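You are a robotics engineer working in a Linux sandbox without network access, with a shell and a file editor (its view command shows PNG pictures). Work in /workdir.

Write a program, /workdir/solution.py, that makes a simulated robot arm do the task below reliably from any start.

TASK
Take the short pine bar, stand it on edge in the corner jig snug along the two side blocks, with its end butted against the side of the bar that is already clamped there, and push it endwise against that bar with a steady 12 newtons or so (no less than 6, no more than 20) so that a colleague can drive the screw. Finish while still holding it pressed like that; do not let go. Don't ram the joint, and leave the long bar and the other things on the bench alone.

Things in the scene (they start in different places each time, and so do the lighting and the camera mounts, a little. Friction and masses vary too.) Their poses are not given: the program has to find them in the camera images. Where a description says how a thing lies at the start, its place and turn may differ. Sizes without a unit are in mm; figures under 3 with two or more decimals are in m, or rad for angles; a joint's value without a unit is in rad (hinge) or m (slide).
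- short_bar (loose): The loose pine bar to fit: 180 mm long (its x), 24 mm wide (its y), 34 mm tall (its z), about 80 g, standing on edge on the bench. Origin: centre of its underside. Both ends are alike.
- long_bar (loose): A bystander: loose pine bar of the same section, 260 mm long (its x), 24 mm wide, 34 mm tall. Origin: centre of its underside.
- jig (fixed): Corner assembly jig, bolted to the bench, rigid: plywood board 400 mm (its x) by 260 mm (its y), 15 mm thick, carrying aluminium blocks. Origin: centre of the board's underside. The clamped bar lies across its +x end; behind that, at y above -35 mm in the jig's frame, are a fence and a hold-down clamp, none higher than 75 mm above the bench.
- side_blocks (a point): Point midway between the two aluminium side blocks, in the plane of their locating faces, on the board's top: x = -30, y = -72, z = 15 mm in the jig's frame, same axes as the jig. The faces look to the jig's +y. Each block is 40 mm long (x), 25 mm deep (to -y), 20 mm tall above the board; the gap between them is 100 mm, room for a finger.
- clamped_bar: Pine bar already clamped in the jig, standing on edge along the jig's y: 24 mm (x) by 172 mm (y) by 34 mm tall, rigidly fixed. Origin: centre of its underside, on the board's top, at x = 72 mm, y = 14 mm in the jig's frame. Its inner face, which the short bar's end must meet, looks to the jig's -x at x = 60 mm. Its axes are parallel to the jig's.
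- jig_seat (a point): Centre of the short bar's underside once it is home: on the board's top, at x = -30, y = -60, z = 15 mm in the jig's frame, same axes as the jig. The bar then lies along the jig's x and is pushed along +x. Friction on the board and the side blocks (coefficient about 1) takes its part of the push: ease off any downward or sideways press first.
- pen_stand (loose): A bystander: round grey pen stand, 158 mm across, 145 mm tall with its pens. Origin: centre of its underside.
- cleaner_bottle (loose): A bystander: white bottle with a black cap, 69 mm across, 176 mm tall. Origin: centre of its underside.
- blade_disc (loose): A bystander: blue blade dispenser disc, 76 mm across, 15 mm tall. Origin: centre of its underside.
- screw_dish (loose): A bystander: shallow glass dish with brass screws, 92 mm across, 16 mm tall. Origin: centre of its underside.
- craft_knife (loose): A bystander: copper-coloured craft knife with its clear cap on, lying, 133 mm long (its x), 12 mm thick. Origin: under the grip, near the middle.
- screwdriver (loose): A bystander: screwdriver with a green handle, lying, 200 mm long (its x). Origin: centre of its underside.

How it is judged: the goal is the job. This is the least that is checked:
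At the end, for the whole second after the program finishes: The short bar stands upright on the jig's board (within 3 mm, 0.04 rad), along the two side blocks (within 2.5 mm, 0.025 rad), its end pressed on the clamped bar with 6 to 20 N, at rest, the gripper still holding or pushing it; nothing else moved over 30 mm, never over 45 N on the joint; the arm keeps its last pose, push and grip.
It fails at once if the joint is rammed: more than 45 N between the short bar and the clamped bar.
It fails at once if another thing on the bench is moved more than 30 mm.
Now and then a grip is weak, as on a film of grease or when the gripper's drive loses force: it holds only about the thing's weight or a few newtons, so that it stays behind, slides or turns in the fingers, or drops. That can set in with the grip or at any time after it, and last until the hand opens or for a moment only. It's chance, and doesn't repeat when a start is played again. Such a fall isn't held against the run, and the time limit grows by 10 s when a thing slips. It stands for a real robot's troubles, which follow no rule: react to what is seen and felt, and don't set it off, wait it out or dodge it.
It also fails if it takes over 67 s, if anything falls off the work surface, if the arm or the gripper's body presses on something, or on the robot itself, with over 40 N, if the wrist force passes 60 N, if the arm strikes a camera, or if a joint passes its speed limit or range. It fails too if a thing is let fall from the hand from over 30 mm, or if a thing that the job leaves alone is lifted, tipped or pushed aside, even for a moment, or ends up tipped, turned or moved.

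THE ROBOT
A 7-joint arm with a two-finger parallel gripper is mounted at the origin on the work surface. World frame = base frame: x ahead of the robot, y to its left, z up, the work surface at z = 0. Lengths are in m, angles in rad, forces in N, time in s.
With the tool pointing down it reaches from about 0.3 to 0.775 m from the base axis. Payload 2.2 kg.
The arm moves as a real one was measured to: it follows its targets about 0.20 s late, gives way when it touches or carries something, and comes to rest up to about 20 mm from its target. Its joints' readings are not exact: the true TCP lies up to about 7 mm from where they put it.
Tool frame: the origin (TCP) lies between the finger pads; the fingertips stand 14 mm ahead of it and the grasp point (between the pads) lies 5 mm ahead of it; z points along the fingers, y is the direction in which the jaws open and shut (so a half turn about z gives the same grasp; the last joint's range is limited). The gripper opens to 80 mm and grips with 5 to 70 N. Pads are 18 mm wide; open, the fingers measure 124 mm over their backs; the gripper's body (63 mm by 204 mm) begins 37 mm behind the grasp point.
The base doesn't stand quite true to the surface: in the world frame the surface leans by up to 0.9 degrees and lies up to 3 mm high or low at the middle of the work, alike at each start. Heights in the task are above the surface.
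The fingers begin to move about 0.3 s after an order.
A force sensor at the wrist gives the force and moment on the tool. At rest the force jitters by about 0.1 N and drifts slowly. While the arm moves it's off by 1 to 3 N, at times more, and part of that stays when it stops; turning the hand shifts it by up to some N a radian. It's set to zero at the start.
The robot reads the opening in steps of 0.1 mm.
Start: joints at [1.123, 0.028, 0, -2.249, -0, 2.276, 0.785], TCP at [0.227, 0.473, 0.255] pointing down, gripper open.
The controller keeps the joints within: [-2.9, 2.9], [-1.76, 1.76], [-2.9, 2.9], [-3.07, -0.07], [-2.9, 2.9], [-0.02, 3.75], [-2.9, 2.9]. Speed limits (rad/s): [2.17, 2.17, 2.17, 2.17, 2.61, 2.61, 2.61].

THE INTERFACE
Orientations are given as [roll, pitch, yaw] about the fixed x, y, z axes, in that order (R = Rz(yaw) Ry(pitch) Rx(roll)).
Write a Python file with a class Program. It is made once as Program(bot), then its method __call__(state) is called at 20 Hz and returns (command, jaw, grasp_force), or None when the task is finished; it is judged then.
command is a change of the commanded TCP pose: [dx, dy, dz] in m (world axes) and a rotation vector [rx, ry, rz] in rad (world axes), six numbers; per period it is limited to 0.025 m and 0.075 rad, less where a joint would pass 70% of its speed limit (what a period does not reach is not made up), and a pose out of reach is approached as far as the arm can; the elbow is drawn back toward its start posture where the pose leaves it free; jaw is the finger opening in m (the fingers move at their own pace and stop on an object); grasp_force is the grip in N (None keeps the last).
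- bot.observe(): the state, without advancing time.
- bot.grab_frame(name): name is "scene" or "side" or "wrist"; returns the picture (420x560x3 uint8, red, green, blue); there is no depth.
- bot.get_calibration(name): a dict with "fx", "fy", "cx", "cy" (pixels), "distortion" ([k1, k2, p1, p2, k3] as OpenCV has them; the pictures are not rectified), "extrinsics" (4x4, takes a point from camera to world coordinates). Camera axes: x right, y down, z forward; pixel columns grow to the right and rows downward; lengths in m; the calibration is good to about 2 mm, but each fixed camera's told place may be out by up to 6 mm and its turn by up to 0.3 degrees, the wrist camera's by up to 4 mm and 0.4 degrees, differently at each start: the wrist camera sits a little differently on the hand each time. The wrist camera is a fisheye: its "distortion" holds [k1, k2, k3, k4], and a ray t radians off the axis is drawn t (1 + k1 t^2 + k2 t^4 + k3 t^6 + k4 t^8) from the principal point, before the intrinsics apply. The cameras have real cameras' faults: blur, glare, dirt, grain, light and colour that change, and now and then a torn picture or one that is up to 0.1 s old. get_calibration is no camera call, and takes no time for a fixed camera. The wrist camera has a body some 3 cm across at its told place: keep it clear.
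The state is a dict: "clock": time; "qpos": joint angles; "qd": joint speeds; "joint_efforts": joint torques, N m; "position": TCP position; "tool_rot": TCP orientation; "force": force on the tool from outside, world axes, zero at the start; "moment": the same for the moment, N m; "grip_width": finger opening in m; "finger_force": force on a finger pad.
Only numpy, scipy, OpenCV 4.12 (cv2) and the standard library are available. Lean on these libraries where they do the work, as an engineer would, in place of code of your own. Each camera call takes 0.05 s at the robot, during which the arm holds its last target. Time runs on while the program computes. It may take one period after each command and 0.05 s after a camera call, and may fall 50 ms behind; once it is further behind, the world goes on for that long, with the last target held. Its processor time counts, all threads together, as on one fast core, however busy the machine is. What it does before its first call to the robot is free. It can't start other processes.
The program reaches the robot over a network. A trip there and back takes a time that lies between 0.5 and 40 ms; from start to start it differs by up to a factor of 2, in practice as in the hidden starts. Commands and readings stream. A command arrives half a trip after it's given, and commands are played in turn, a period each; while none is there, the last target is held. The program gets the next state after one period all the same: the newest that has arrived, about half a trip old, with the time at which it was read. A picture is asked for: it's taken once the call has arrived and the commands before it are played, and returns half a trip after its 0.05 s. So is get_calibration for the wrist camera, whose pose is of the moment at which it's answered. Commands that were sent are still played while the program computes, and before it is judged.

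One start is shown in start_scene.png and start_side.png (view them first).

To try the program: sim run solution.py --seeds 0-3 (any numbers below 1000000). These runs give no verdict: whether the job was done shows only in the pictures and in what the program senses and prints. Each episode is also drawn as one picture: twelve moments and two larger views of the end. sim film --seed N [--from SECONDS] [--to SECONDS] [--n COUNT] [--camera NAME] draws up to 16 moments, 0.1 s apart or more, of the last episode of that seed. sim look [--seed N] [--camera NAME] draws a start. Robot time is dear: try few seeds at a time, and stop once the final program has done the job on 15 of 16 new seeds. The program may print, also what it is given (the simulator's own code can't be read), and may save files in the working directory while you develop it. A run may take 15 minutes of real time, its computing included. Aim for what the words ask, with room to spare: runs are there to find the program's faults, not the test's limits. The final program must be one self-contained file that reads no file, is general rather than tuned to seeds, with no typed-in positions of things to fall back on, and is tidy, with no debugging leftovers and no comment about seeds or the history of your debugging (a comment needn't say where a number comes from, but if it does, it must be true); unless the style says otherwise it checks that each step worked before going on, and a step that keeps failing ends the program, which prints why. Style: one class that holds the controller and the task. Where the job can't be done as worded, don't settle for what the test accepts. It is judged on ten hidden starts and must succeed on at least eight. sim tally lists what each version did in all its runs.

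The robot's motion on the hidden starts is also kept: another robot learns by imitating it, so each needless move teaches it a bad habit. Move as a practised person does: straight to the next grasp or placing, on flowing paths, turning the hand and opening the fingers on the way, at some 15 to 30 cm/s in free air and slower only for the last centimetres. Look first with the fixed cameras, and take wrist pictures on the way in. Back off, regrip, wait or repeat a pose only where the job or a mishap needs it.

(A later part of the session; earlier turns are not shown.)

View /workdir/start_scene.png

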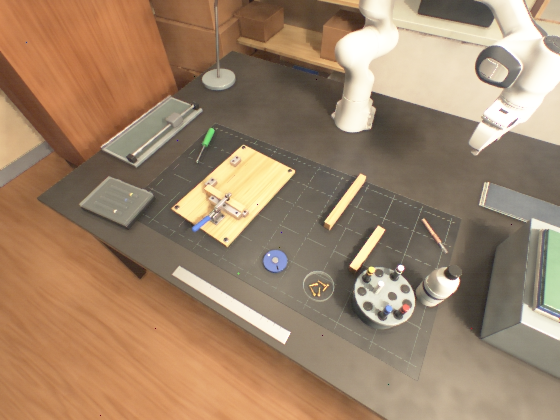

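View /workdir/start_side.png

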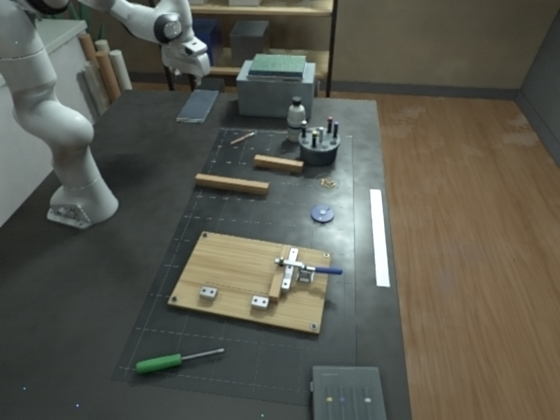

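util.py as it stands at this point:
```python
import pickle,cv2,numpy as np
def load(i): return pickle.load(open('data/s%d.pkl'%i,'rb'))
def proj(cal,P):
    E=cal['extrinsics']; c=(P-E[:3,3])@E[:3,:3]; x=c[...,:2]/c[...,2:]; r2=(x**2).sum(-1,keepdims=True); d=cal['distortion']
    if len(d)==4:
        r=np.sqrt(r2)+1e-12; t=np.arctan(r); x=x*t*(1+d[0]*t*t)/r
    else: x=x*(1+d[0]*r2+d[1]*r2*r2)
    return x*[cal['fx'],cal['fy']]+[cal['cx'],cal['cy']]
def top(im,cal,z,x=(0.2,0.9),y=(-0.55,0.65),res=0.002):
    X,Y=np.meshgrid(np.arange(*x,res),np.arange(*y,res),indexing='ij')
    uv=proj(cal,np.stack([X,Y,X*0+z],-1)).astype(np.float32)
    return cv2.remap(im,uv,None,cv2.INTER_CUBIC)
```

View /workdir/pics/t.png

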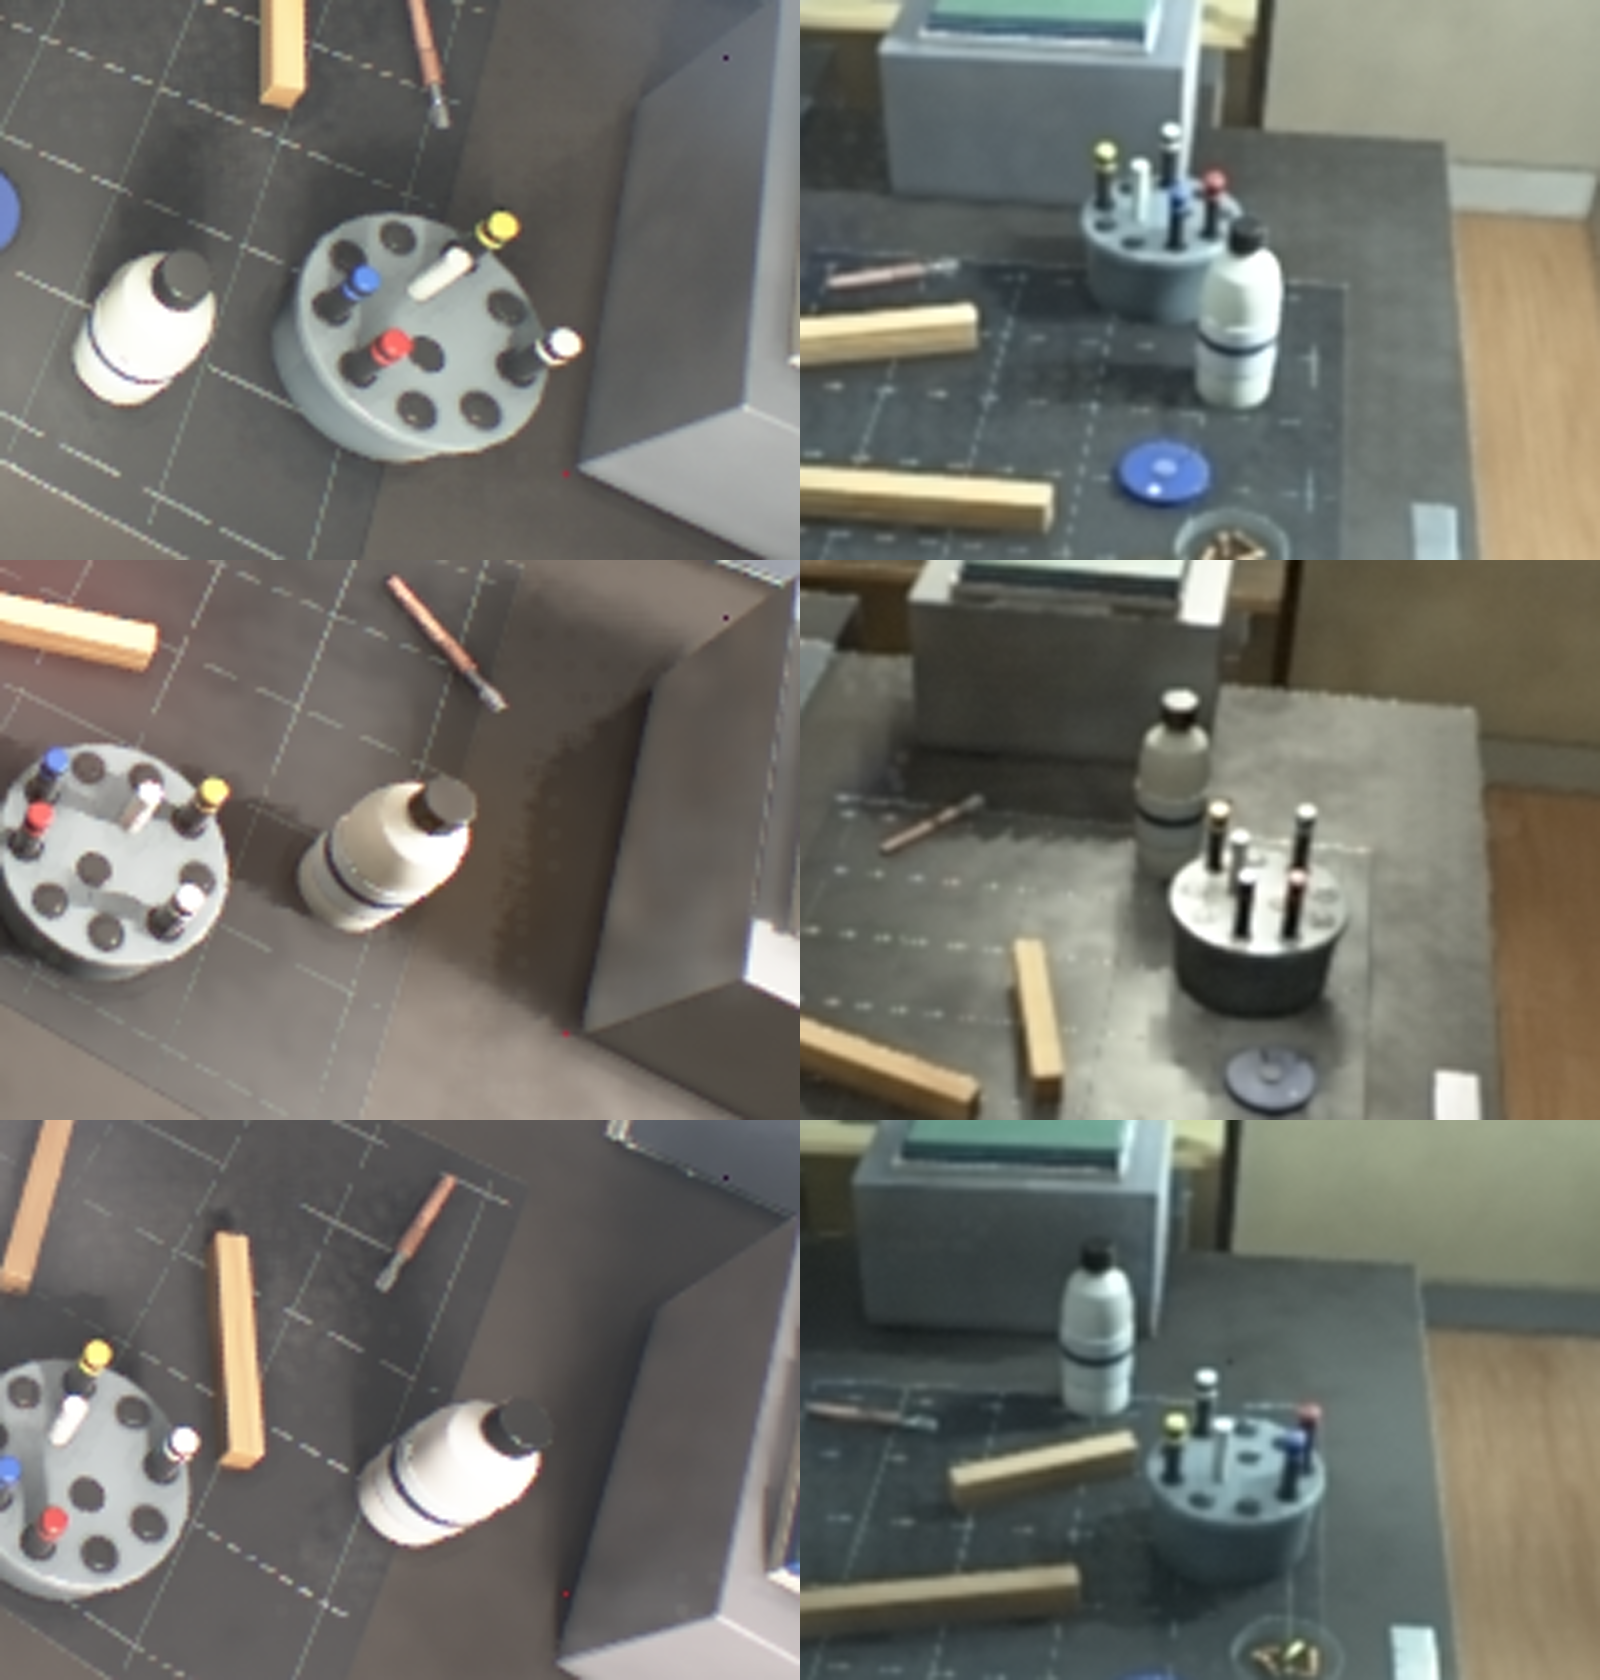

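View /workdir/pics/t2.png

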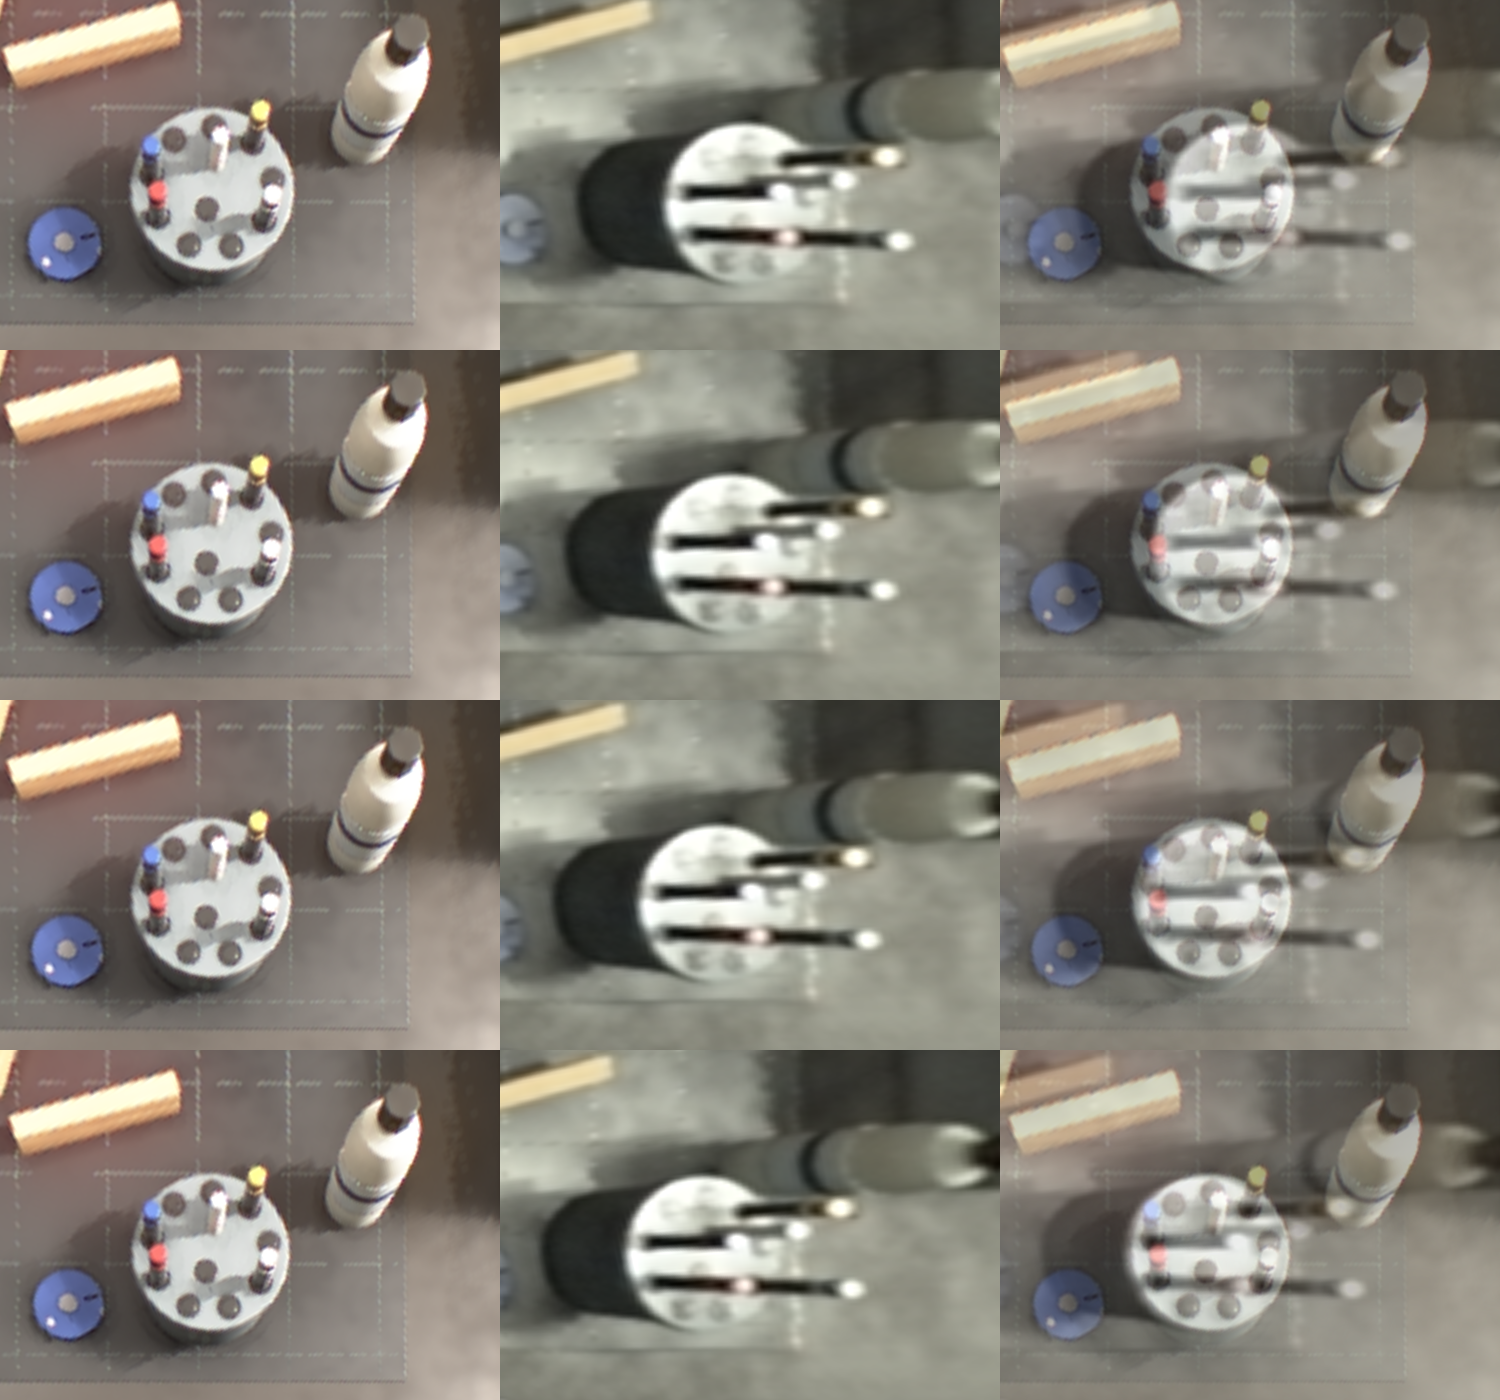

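```bash
cd /workdir; cat > vision.py <<'E'
import itertools
import cv2
import numpy as np
from scipy.optimize import least_squares
from scipy.spatial.transform import Rotation

# Shapes are boxes (low corner, high corner) in their own frames; bars are centred on theirs.
BAR_L, BAR_W, BAR_H = 0.180, 0.024, 0.034
SHORT_BAR = [((-0.090, -0.012, -0.017), (0.090, 0.012, 0.017))]
LONG_BAR = [((-0.130, -0.012, -0.017), (0.130, 0.012, 0.017))]
BOARD = ((-0.200, -0.130, 0.0), (0.200, 0.130, 0.015))
BLOCKS = [((-0.120, -0.097, 0.015), (-0.080, -0.072, 0.035)),
          ((0.020, -0.097, 0.015), (0.060, -0.072, 0.035))]
CLAMPED_BAR = ((0.060, -0.072, 0.015), (0.084, 0.100, 0.049))
CLAMP = ((0.084, -0.035, 0.015), (0.200, 0.100, 0.075))
JIG = [BOARD, *BLOCKS, CLAMPED_BAR]
STAND_R, STAND_RIM, STAND_H = 0.079, 0.075, 0.145
BOTTLE_R, BOTTLE_H = 0.0345, 0.176

# The overhead map covers the bench within the arm's reach.
CELL = 0.004
MAP_X = np.arange(0.12, 0.92, CELL)
MAP_Y = np.arange(-0.64, 0.68, CELL)


class Program:
    # ------------------------------------------------------------------ geometry

    @staticmethod
    def pose(xyz=(0, 0, 0), roll=0.0, pitch=0.0, yaw=0.0):
        T = np.eye(4)
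        T[:3, :3] = Rotation.from_euler("xyz", [roll, pitch, yaw]).as_matrix()
        T[:3, 3] = xyz
        return T

    @staticmethod
    def apply(T, points):
        return np.asarray(points) @ T[:3, :3].T + T[:3, 3]

    @staticmethod
    def yaw_of(T):
        return np.arctan2(T[1, 0], T[0, 0])

    @staticmethod
    def nudged(T, step):
        """T shifted by step[:3] and turned about its own origin by step[3:], in world axes."""
        T = T.copy()
        T[:3, 3] += step[:3]
        T[:3, :3] = cv2.Rodrigues(np.array(step[3:], float))[0] @ T[:3, :3]
        return T

    # -------------------------------------------------------------------- vision

    @staticmethod
    def project(cal, points):
        """Pixels of world points."""
        E, k = cal["extrinsics"], cal["distortion"]
        p = (points - E[:3, 3]) @ E[:3, :3]
        if len(k) == 4:
            r = np.hypot(p[..., :1], p[..., 1:2]) + 1e-12
            t = np.arctan2(r, p[..., 2:])
            xy = p[..., :2] / r * t * np.polyval([*k[::-1], 1], t * t)
        else:
            xy = p[..., :2] / p[..., 2:]
            xy = xy * np.polyval([k[4], k[1], k[0], 1], (xy * xy).sum(-1, keepdims=True))
        return xy * (cal["fx"], cal["fy"]) + (cal["cx"], cal["cy"])

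    def overhead(self, view, height):
        """The picture redrawn on the map, true for whatever lies at that height."""
        image, cal = view
        x, y = np.meshgrid(MAP_X, MAP_Y, indexing="ij")
        uv = self.project(cal, np.dstack([x, y, np.full_like(x, height)])).astype(np.float32)
        return cv2.remap(image, uv, None, cv2.INTER_LINEAR, borderMode=cv2.BORDER_REPLICATE)

    def wood_map(self, view, height):
        """0 (bench) to 1 (wood): wood is both brighter and redder than the bench."""
        rgb = cv2.GaussianBlur(self.overhead(view, height), (0, 0), 0.7)
        rgb -= np.median(rgb[::3, ::3], axis=(0, 1))
        wood = np.clip(np.minimum(rgb[..., 0], 4 * (rgb[..., 0] - rgb[..., 2])), 0, None)
        return np.clip(2 * wood / np.percentile(wood, 95) - 0.4, 0, 1).astype(np.float32)

    @staticmethod
    def footprint(box, yaw, x, y, margin=0.0):
        """Mask of the points (x, y), taken from the box's frame origin, that the turned box covers."""
        u, v = x * np.cos(yaw) + y * np.sin(yaw), y * np.cos(yaw) - x * np.sin(yaw)
        lo, hi = box
        depth = np.minimum(np.minimum(u - lo[0], hi[0] - u), np.minimum(v - lo[1], hi[1] - v))
        return np.clip((depth + margin) / CELL + 0.5, 0, 1)

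    def map_footprint(self, box, T, margin):
        return self.footprint(box, self.yaw_of(T), MAP_X[:, None] - T[0, 3], MAP_Y - T[1, 3], margin)

    def templates(self, box, gap, rim, count):
        """For each yaw, a kernel that gives the mean on the box less the mean on a rim round it."""
        n = int(np.hypot(box[1][0] + rim, box[1][1] + rim) / CELL) + 1
        x, y = np.mgrid[-n:n + 1, -n:n + 1] * CELL
        kernels = []
        for yaw in np.linspace(-np.pi / 2, np.pi / 2, count, endpoint=False):
            inside = self.footprint(box, yaw, x, y) - self.footprint(box, yaw, x, y, -0.03)
            around = self.footprint(box, yaw, x, y, rim) - self.footprint(box, yaw, x, y, gap)
            kernels.append((yaw, (inside / inside.sum() - around / around.sum()).astype(np.float32)))
        return kernels

    def match(self, wood, kernels, height):
        """Pose and score of the best template."""
        best = (-np.inf, None, None)
        for yaw, kernel in kernels:
            _, score, _, cell = cv2.minMaxLoc(cv2.filter2D(wood, -1, kernel, borderType=cv2.BORDER_CONSTANT))
            if score > best[0]:
                best = (score, yaw, cell)
        score, yaw, (j, i) = best
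        return self.pose((MAP_X[i], MAP_Y[j], height), yaw=yaw), score

    @staticmethod
    def hidden(points, eye, boxes):
        """Which points have one of the boxes between them and the eye."""
        hit = np.zeros(len(points), bool)
        ray = eye - points + 1e-12
        for lo, hi in boxes:
            a, b = (np.add(lo, 2e-4) - points) / ray, (np.subtract(hi, 2e-4) - points) / ray
            enter, leave = np.minimum(a, b).max(1), np.maximum(a, b).min(1)
            hit |= (leave > np.maximum(enter, 0)) & (enter < 1)
        return hit

    def edge_pieces(self, boxes, eye, length):
        """Ends of short pieces of the edges that the eye sees, in the shape's frame."""
        starts, ends = [], []
        for box in map(np.array, boxes):
            facing = np.array([eye < box[0], eye > box[1]])
            for axis, i, j in itertools.product(range(3), (0, 1), (0, 1)):
                b, c = (axis + 1) % 3, (axis + 2) % 3
                if facing[i, b] or facing[j, c]:
                    line = np.empty((int(np.ceil((box[1, axis] - box[0, axis]) / length)) + 1, 3))
                    line[:, axis] = np.linspace(box[0, axis], box[1, axis], len(line))
                    line[:, b], line[:, c] = box[i, b], box[j, c]
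                    starts.append(line[:-1])
                    ends.append(line[1:])
        starts, ends = np.vstack(starts), np.vstack(ends)
        seen = ~self.hidden((starts + ends) / 2, eye, boxes)
        return starts[seen], ends[seen]

    def edge_profiles(self, view, boxes, T, axes, length, reach, masks):
        """Edge strength across each piece, in half pixels out to reach, and its pixels per unit of axes."""
        image, cal = view
        eye = cal["extrinsics"][:3, 3]
        a, b = (self.apply(T, p) for p in self.edge_pieces(boxes, self.apply(np.linalg.inv(T), eye), length))
        middle = (a + b) / 2
        uv, along = self.project(cal, middle), self.project(cal, b) - self.project(cal, a)
        size = np.linalg.norm(along, axis=1)
        keep = (size > 2) & (uv > 6).all(1) & (uv < np.array(image.shape[1::-1]) - 7).all(1)
        for frame, shapes in masks:
            inverse = np.linalg.inv(frame)
            keep &= ~self.hidden(self.apply(inverse, middle), self.apply(inverse, eye), shapes)
        middle, uv, along, size = middle[keep], uv[keep], along[keep], size[keep]
        if not keep.any():
            return np.zeros((0, 4 * reach + 1)), np.zeros((0, len(axes)))
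        normal = along[:, ::-1] * (1, -1) / size[:, None]
        across = np.arange(-2 * reach - 2, 2 * reach + 3) / 2
        grid = (uv[:, None, None] + np.linspace(-0.4, 0.4, 6)[:, None, None] * along[:, None, None]
                + across[:, None] * normal[:, None, None]).astype(np.float32)
        colour = cv2.remap(image, grid.reshape(len(uv), -1, 2), None, cv2.INTER_LINEAR,
                           borderMode=cv2.BORDER_REPLICATE).reshape(len(uv), 6, -1, 3).mean(1)
        strength = np.linalg.norm(colour[:, 4:] - colour[:, :-4], axis=2)
        motion = axes[:, None, :3] + np.cross(axes[:, None, 3:], middle - T[:3, 3])
        slope = ((self.project(cal, middle + 1e-2 * motion) - uv) * normal).sum(-1).T / 1e-2
        return strength, slope

    def fit(self, views, boxes, T, axes, length, masks=()):
        """Lay a shape's edges on those in the pictures.

        Each row of axes is a motion (shift, turn) that the shape may make, scaled to how far it
        may be out. A grid search finds the right edges and least squares then settles on them.
        Returns the pose and the share of the edge pieces that the pictures bear out.
        """
        def measure(reach):
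            parts = [self.edge_profiles(v, boxes, T, axes, length, reach, masks) for v in views]
            return np.vstack([p[0] for p in parts]), np.vstack([p[1] for p in parts])

        axes = np.array(axes, float)
        strength, slope = measure(1)
        if len(slope) < 8:
            return T, 0.0
        reach = int(np.clip(np.abs(slope).sum(1).max(), 4, 70))
        strength, slope = measure(reach)
        counts = 2 * np.clip(np.percentile(np.abs(slope), 90, axis=0) / 1.5, 1, 7).astype(int) + 1
        grid = np.array(list(itertools.product(*(np.linspace(-1, 1, n) for n in counts))), np.float32)
        coarseness = np.percentile(np.abs(slope) / (counts - 1), 80)
        width = 2 * int(2 * coarseness) + 1
        support = cv2.dilate(np.sqrt(strength).astype(np.float32), np.ones((1, width), np.uint8))
        support = cv2.blur(support, (width, 1))
        index = np.clip(grid @ (2 * slope.T).astype(np.float32) + 2 * reach + 0.5, 0, 4 * reach).astype(int)
        T = self.nudged(T, grid[support[np.arange(len(slope)), index].sum(1).argmax()] @ axes)

        for spread in (max(1.5, 2 * coarseness), max(1.5, coarseness), 1.5):
            reach = int(2 * spread) + 1
            strength, slope = measure(reach)
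            if len(slope) < 8:
                return T, 0.0
            offsets = np.arange(-2 * reach, 2 * reach + 1) / 2
            peaks = np.zeros_like(strength)
            peaks[:, 1:-1] = strength[:, 1:-1] * (strength[:, 1:-1] >= np.maximum(strength[:, :-2], strength[:, 2:]))
            k = np.clip((peaks * np.exp(-0.5 * (offsets / spread) ** 2)).argmax(1), 1, len(offsets) - 2)
            rows = np.arange(len(k))
            left, top, right = strength[rows, k - 1], strength[rows, k], strength[rows, k + 1]
            found = offsets[k] + np.clip(0.25 * (right - left) / (np.abs(2 * top - left - right) + 1e-6), -0.5, 0.5)
            weight = np.clip(peaks[rows, k] / 30, 0, 1)
            A = np.vstack([slope * weight[:, None], 0.5 * np.eye(len(axes))])
            y = np.r_[found * weight, np.zeros(len(axes))]
            step = least_squares(lambda s: A @ s - y, np.zeros(len(axes)), lambda s: A.copy(), loss="cauchy",
                                 f_scale=spread / 2, max_nfev=8).x
            T = self.nudged(T, step @ axes)
        return T, np.mean((weight > 0.25) & (np.abs(found - slope @ step) < 1.2))

    @staticmethod
    def free(x=0.0, y=0.0, z=0.0, roll=0.0, pitch=0.0, yaw=0.0, frame=np.eye(4)):
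        """Axes for fit(): the given spans along and about the axes of a frame."""
        spans = np.array([x, y, z, roll, pitch, yaw])
        return (spans[:, None] * np.kron(np.eye(2), frame[:3, :3].T))[spans > 0]

    def find_jig(self, views):
        wood = self.wood_map(views[0], 0.015)
        jig, score = self.match(wood, self.board_templates, 0.0)
        # The board is symmetric; the blocks and the clamp are what is not wood on it.
        jig = min((jig, jig @ self.pose(yaw=np.pi)),
                  key=lambda T: sum((wood * self.map_footprint(b, T, 0.0)).sum() for b in (*BLOCKS, CLAMP)))
        jig, _ = self.fit(views, [BOARD], jig, self.free(0.016, 0.016, yaw=0.07), 0.03)
        jig, share = self.fit(views, JIG, jig, self.free(0.005, 0.005, 0.005, yaw=0.01), 0.03)
        return jig, score, share

    def find_bars(self, views, jig):
        wood = self.wood_map(views[0], BAR_H * 0.7) * (1 - self.map_footprint(BOARD, jig, 0.008))
        found = []
        for shape, kernels in ((LONG_BAR, self.long_templates), (SHORT_BAR, self.short_templates)):
            bar, score = self.match(wood.astype(np.float32), kernels, BAR_H / 2)
            bar, share = self.fit(views, shape, bar, self.free(0.016, 0.010, 0.004, yaw=0.06, frame=bar), 0.02)
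            wood = wood * (1 - self.map_footprint(shape[0], bar, 0.012))
            found.append((bar, score, share))
        return found

    def find_tall_things(self, view):
        """Centres of the pen stand (a bright rim) and the bottle (a bright column under a dark cap)."""
        def disc(height, radius):
            return cv2.GaussianBlur(self.overhead(view, height).min(axis=2), (0, 0), radius / CELL / 2)

        def best(score):
            score[MAP_X < 0.3] = -np.inf
            i, j = np.unravel_index(score.argmax(), score.shape)
            return np.array([MAP_X[i], MAP_Y[j]]), score.max()

        def outline(grey, radius, angles):
            """Mean outward darkening round a circle, each point's part capped so that all must agree."""
            gx, gy = (cv2.Sobel(grey, -1, dx, 1 - dx, scale=1 / 8) for dx in (0, 1))
            total = np.zeros_like(grey)
            for a in angles:
                shift = (-round(radius * np.cos(a) / CELL), -round(radius * np.sin(a) / CELL))
                total += np.roll(np.clip(-gx * np.cos(a) - gy * np.sin(a), -8, 8), shift, (0, 1))
            return total / len(angles)

        ring = np.linspace(0, 2 * np.pi, 32, endpoint=False)
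        stand = best(outline(disc(STAND_RIM, 0.008), STAND_R, ring))
        body = sum(outline(disc(h, 0.008), BOTTLE_R, ring[::2]) for h in (0.03, 0.11))
        bottle = best(body - outline(disc(BOTTLE_H - 0.005, 0.006), 0.016, ring[::2]))
        return stand, bottle

    def __init__(self, bot):
        self.board_templates = self.templates(BOARD, 0.006, 0.022, 30)
        self.long_templates = self.templates(LONG_BAR[0], 0.008, 0.020, 48)
        self.short_templates = self.templates(SHORT_BAR[0], 0.008, 0.020, 36)
E
cat > tv.py <<'E'
from util import *
from vision import *
import time,sys
cv2.setNumThreads(1)
P=Program(None)
def draw(im,cal,boxes,T,s,col=(255,0,0)):
    a,b=P.edge_pieces(boxes,P.apply(np.linalg.inv(T),cal['extrinsics'][:3,3]),0.01)
    for u,v in zip(P.project(cal,P.apply(T,a)),P.project(cal,P.apply(T,b))):
        cv2.line(im,tuple((((u+.5)*s-.5)*16).astype(int)),tuple((((v+.5)*s-.5)*16).astype(int)),col,1,cv2.LINE_AA,4)
if __name__=='__main__':
  ims=[]
  for i in range(16):
    d=load(i); V=[(np.mean(d[n],0).astype(np.float32),d[n+'_cal']) for n in ('scene','side')]
    t=time.process_time(); jig,sc,sh=P.find_jig(V); t1=time.process_time(); L,S=P.find_bars(V,jig); t2=time.process_time(); st,bo=P.find_tall_things(V[0]); t3=time.process_time()
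    f=lambda T:'%.3f %.3f %.4f y%.3f'%(*T[:3,3],P.yaw_of(T))
    print(i,'jig',f(jig),'%.2f %.2f'%(sc,sh),'| L',f(L[0]),'%.2f %.2f'%L[1:],'| S',f(S[0]),'%.2f %.2f'%S[1:],'|',st[0].round(3),round(st[1],1),bo[0].round(3),round(bo[1],1),'t %.2f %.2f %.2f'%(t1-t,t2-t1,t3-t2))
    im=cv2.resize(d['scene'][0],None,fx=2,fy=2,interpolation=cv2.INTER_CUBIC); c=V[0][1]
    draw(im,c,JIG,jig,2); draw(im,c,LONG_BAR,L[0],2,(0,0,255)); draw(im,c,SHORT_BAR,S[0],2)
    a=np.linspace(0,6.3,30)
    for (p,_),r,z in ((st,STAND_R,STAND_RIM),(bo,0.016,BOTTLE_H)):
        cv2.polylines(im,[(P.project(c,np.c_[p[0]+r*np.cos(a),p[1]+r*np.sin(a),a*0+z])*2).astype(int)],False,(0,255,0))
    ims.append(im[200:700,340:980])
  for h in (0,1): cv2.imwrite('pics/t%d.png'%h,np.vstack([np.hstack([ims[min(h*8+r*3+c,15)] for c in range(3)]) for r in range(3)])[...,::-1])
E
python3 tv.py
```

View /workdir/pics/t0.png

View /workdir/pics/t1.png

```text
0 jig 0.460 -0.262 0.0059 y-0.293 0.89 0.67 | L 0.533 0.190 0.0198 y-0.573 0.96 0.92 | S 0.444 0.411 0.0242 y-1.305 0.96 0.87 | [0.608 0.5  ] 7.5 [0.62 0.48] 13.1 t 0.20 0.38 0.07
1 jig 0.565 -0.093 -0.0032 y0.267 0.88 0.83 | L 0.485 0.133 0.0138 y0.024 0.94 1.00 | S 0.416 0.364 0.0113 y0.275 0.97 1.00 | [0.672 0.508] 6.9 [0.768 0.344] 17.0 t 0.20 0.41 0.06
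2 jig 0.448 -0.325 -0.0012 y-0.245 0.87 0.72 | L 0.544 0.156 0.0184 y-0.549 0.91 0.90 | S 0.420 0.318 0.0137 y1.217 0.97 0.81 | [0.76  0.356] 7.4 [0.632 0.476] 19.0 t 0.22 0.41 0.07
3 jig 0.504 -0.231 0.0013 y0.049 0.84 0.75 | L 0.422 0.110 0.0151 y-0.305 0.91 0.83 | S 0.577 0.190 0.0189 y-1.304 0.68 0.92 | [0.752 0.308] 7.6 [0.676 0.464] 16.0 t 0.22 0.44 0.07
4 jig 0.600 -0.123 0.0020 y-0.250 0.80 0.78 | L 0.636 0.104 0.0176 y-0.196 0.98 0.81 | S 0.453 0.224 0.0155 y1.160 0.98 0.87 | [0.756 0.34 ] 7.3 [0.648 0.484] 17.7 t 0.22 0.44 0.07
5 jig 0.523 -0.113 0.0049 y-0.129 0.91 0.79 | L 0.455 0.308 0.0213 y-0.128 0.96 0.98 | S 0.466 0.145 0.0188 y1.264 0.86 0.87 | [0.616 0.488] 7.5 [0.716 0.34 ] 16.5 t 0.22 0.43 0.08
6 jig 0.448 -0.167 0.0045 y-0.075 0.87 0.78 | L 0.487 0.330 0.0179 y0.288 0.98 0.80 | S 0.500 0.222 0.0194 y-0.261 1.00 0.81 | [0.712 0.348] 6.6 [0.384 0.604] 13.8 t 0.20 0.49 0.07
7 jig 0.460 -0.185 0.0027 y-0.163 0.85 0.74 | L 0.499 0.152 0.0154 y-0.071 0.99 0.87 | S 0.383 0.312 0.0142 y0.489 0.96 0.96 | [0.672 0.524] 7.1 [ 0.624 -0.168] 11.5 t 0.24 0.47 0.08
8 jig 0.547 -0.138 -0.0021 y0.173 0.77 0.80 | L 0.442 0.271 0.0089 y-0.356 0.79 0.77 | S 0.534 0.090 0.0105 y-0.405 0.51 0.83 | [0.732 0.344] 7.4 [0.64  0.444] 14.7 t 0.22 0.44 0.07
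9 jig 0.519 -0.164 -0.0004 y0.169 0.89 0.83 | L 0.442 0.307 0.0151 y-0.497 0.97 0.92 | S 0.549 0.116 0.0157 y1.352 0.94 0.95 | [0.652 0.484] 7.8 [0.728 0.5  ] 14.7 t 0.21 0.46 0.08
10 jig 0.564 -0.189 0.0043 y-0.211 0.92 0.71 | L 0.535 0.169 0.0224 y0.002 1.00 0.90 | S 0.465 0.308 0.0296 y0.785 0.98 0.83 | [0.6   0.516] 8.0 [0.68  0.364] 14.4 t 0.21 0.46 0.09
11 jig 0.415 -0.283 0.0066 y-0.280 0.85 0.72 | L 0.399 0.450 0.0239 y-0.001 0.98 0.88 | S 0.573 0.212 0.0239 y-1.152 0.88 0.87 | [0.68  0.372] 6.9 [0.708 0.524] 15.3 t 0.23 0.43 0.08
12 jig 0.586 -0.143 0.0017 y-0.188 0.94 0.65 | L 0.510 0.168 0.0218 y0.249 0.91 0.94 | S 0.602 0.368 0.0245 y0.442 0.96 0.76 | [0.772 0.308] 7.4 [0.644 0.516] 18.9 t 0.23 0.44 0.07
13 jig 0.523 -0.105 0.0025 y-0.141 0.87 0.85 | L 0.420 0.123 0.0197 y-0.191 0.99 0.85 | S 0.478 0.249 0.0197 y1.026 0.97 0.85 | [0.732 0.34 ] 7.2 [0.636 0.504] 18.9 t 0.24 0.42 0.08
14 jig 0.629 -0.167 -0.0046 y0.217 0.93 0.84 | L 0.442 0.273 0.0093 y-0.260 0.99 0.83 | S 0.559 0.103 0.0099 y1.113 0.98 0.92 | [0.72  0.352] 6.8 [0.684 0.496] 16.8 t 0.23 0.44 0.07
15 jig 0.517 -0.245 0.0001 y-0.276 0.85 0.77 | L 0.476 0.307 0.0161 y-0.020 0.93 0.93 | S 0.479 0.025 0.0160 y1.492 0.89 0.99 | [0.64  0.508] 7.4 [0.744 0.356] 15.1 t 0.21 0.46 0.06
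```

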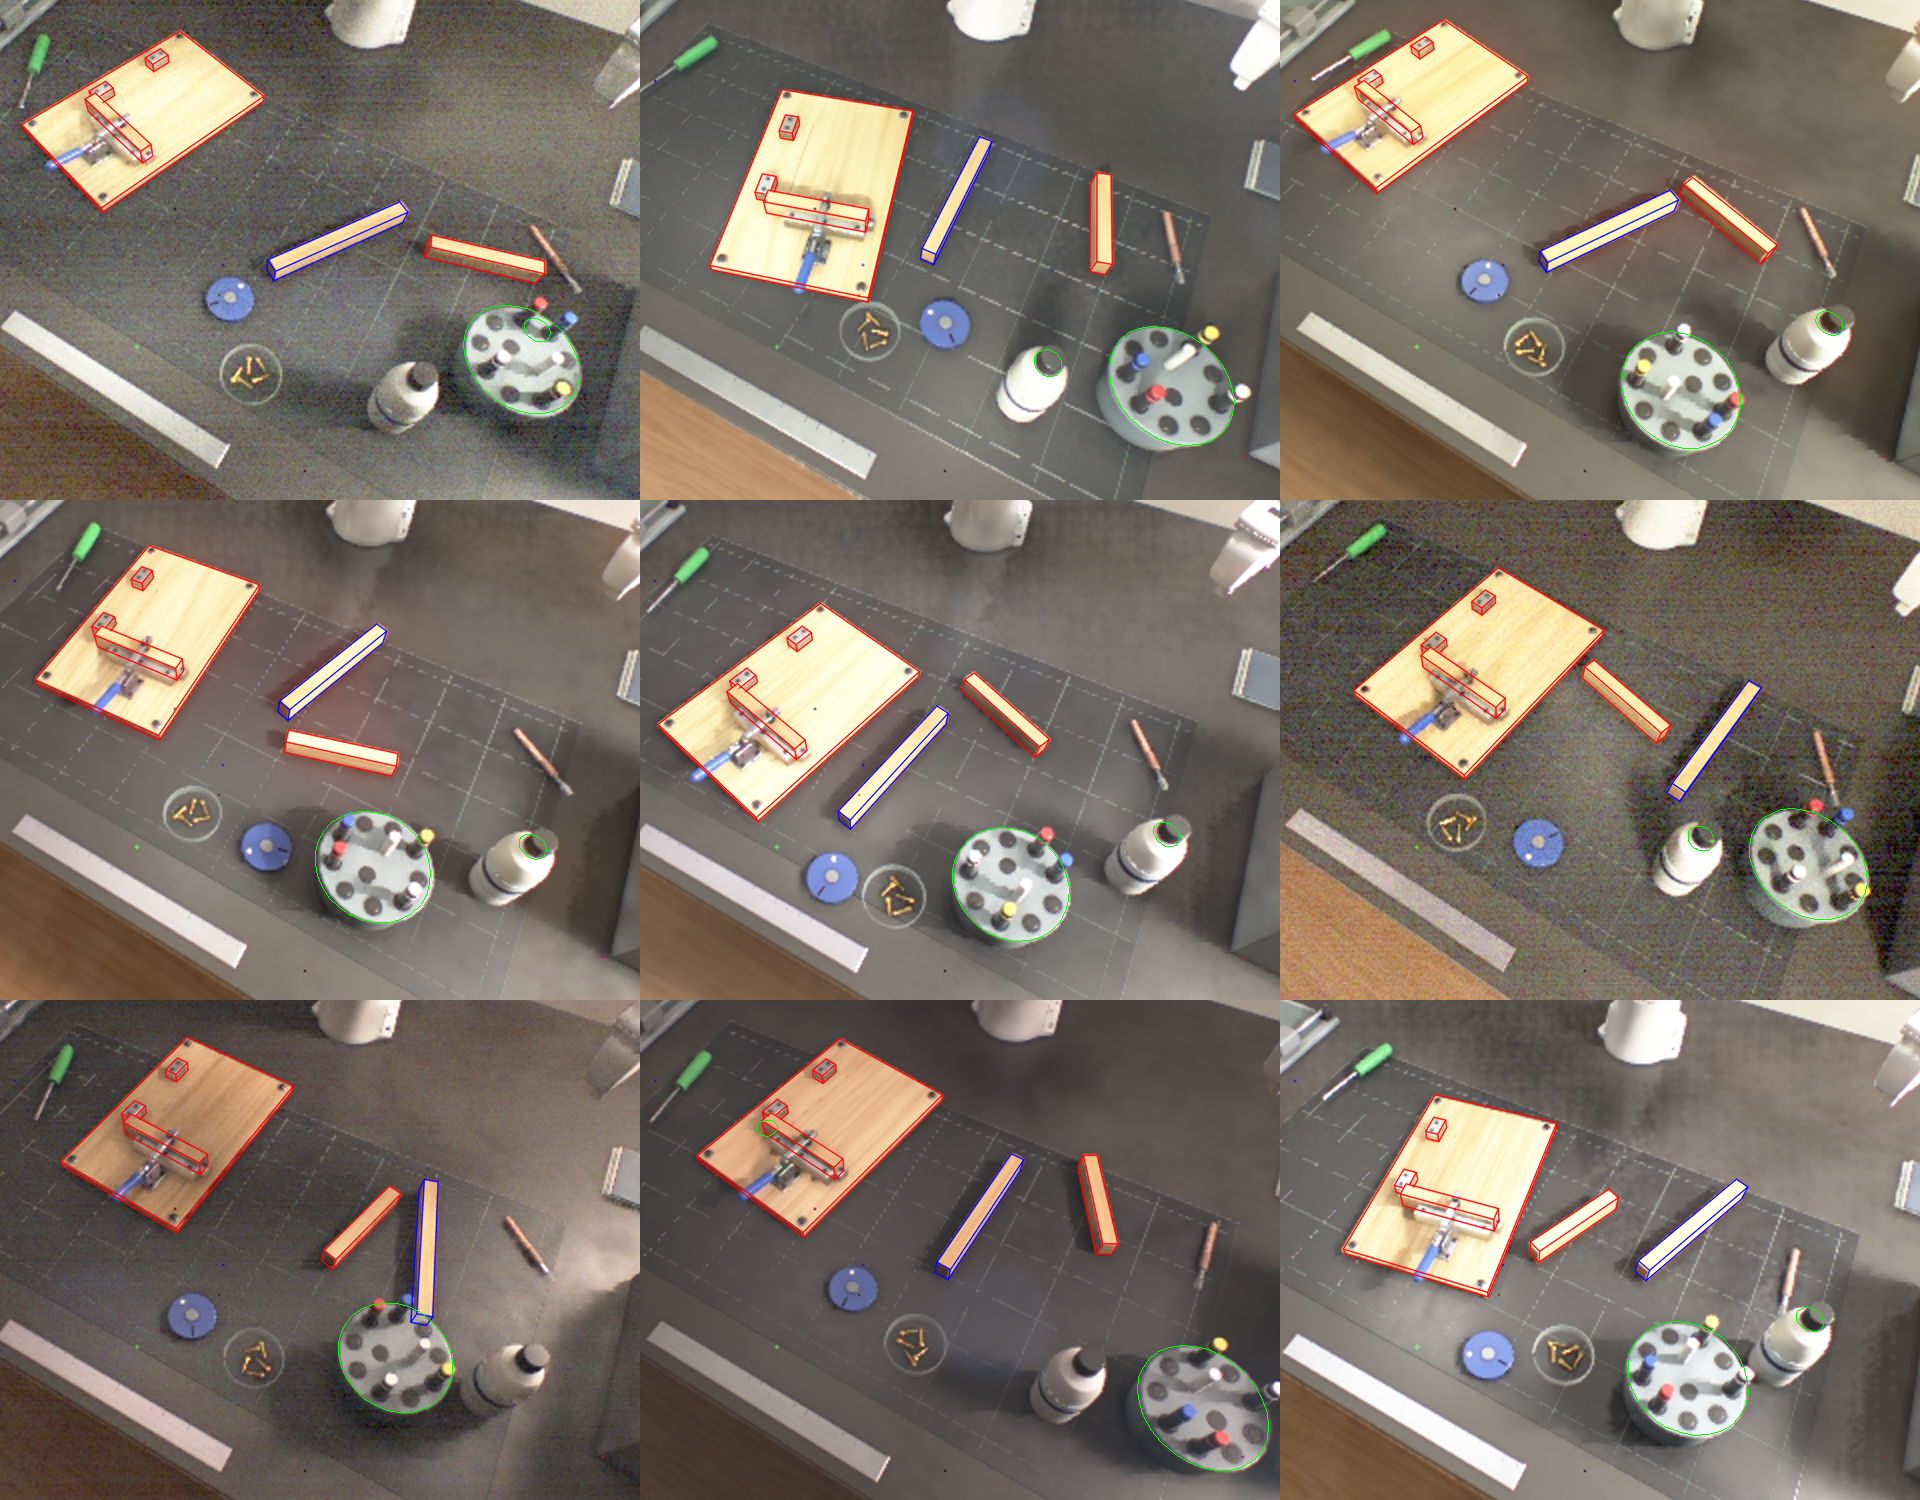

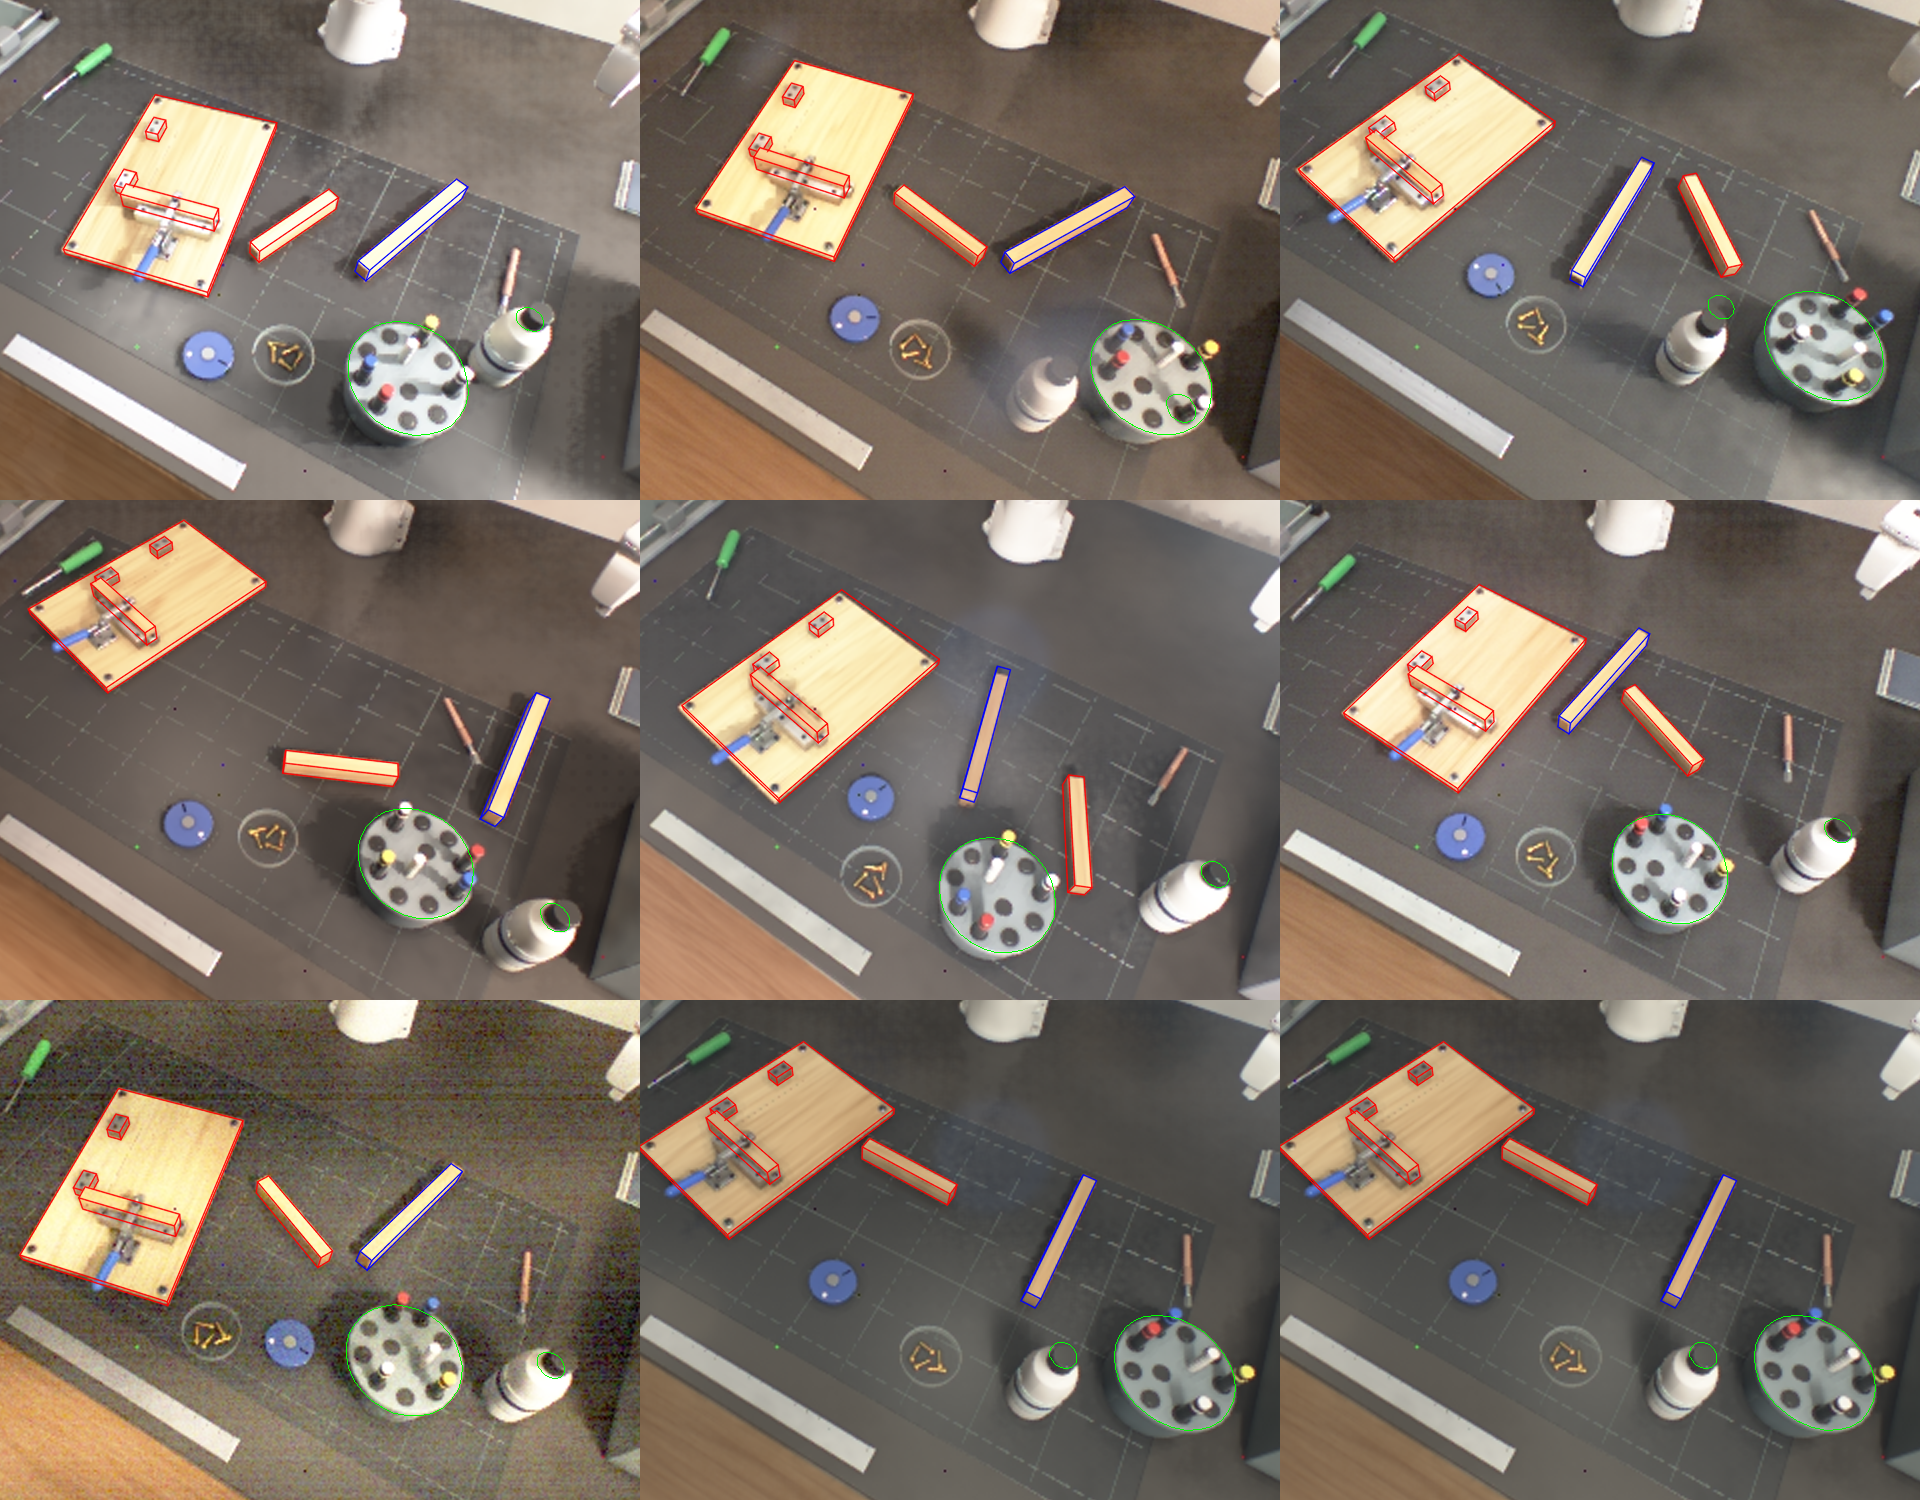

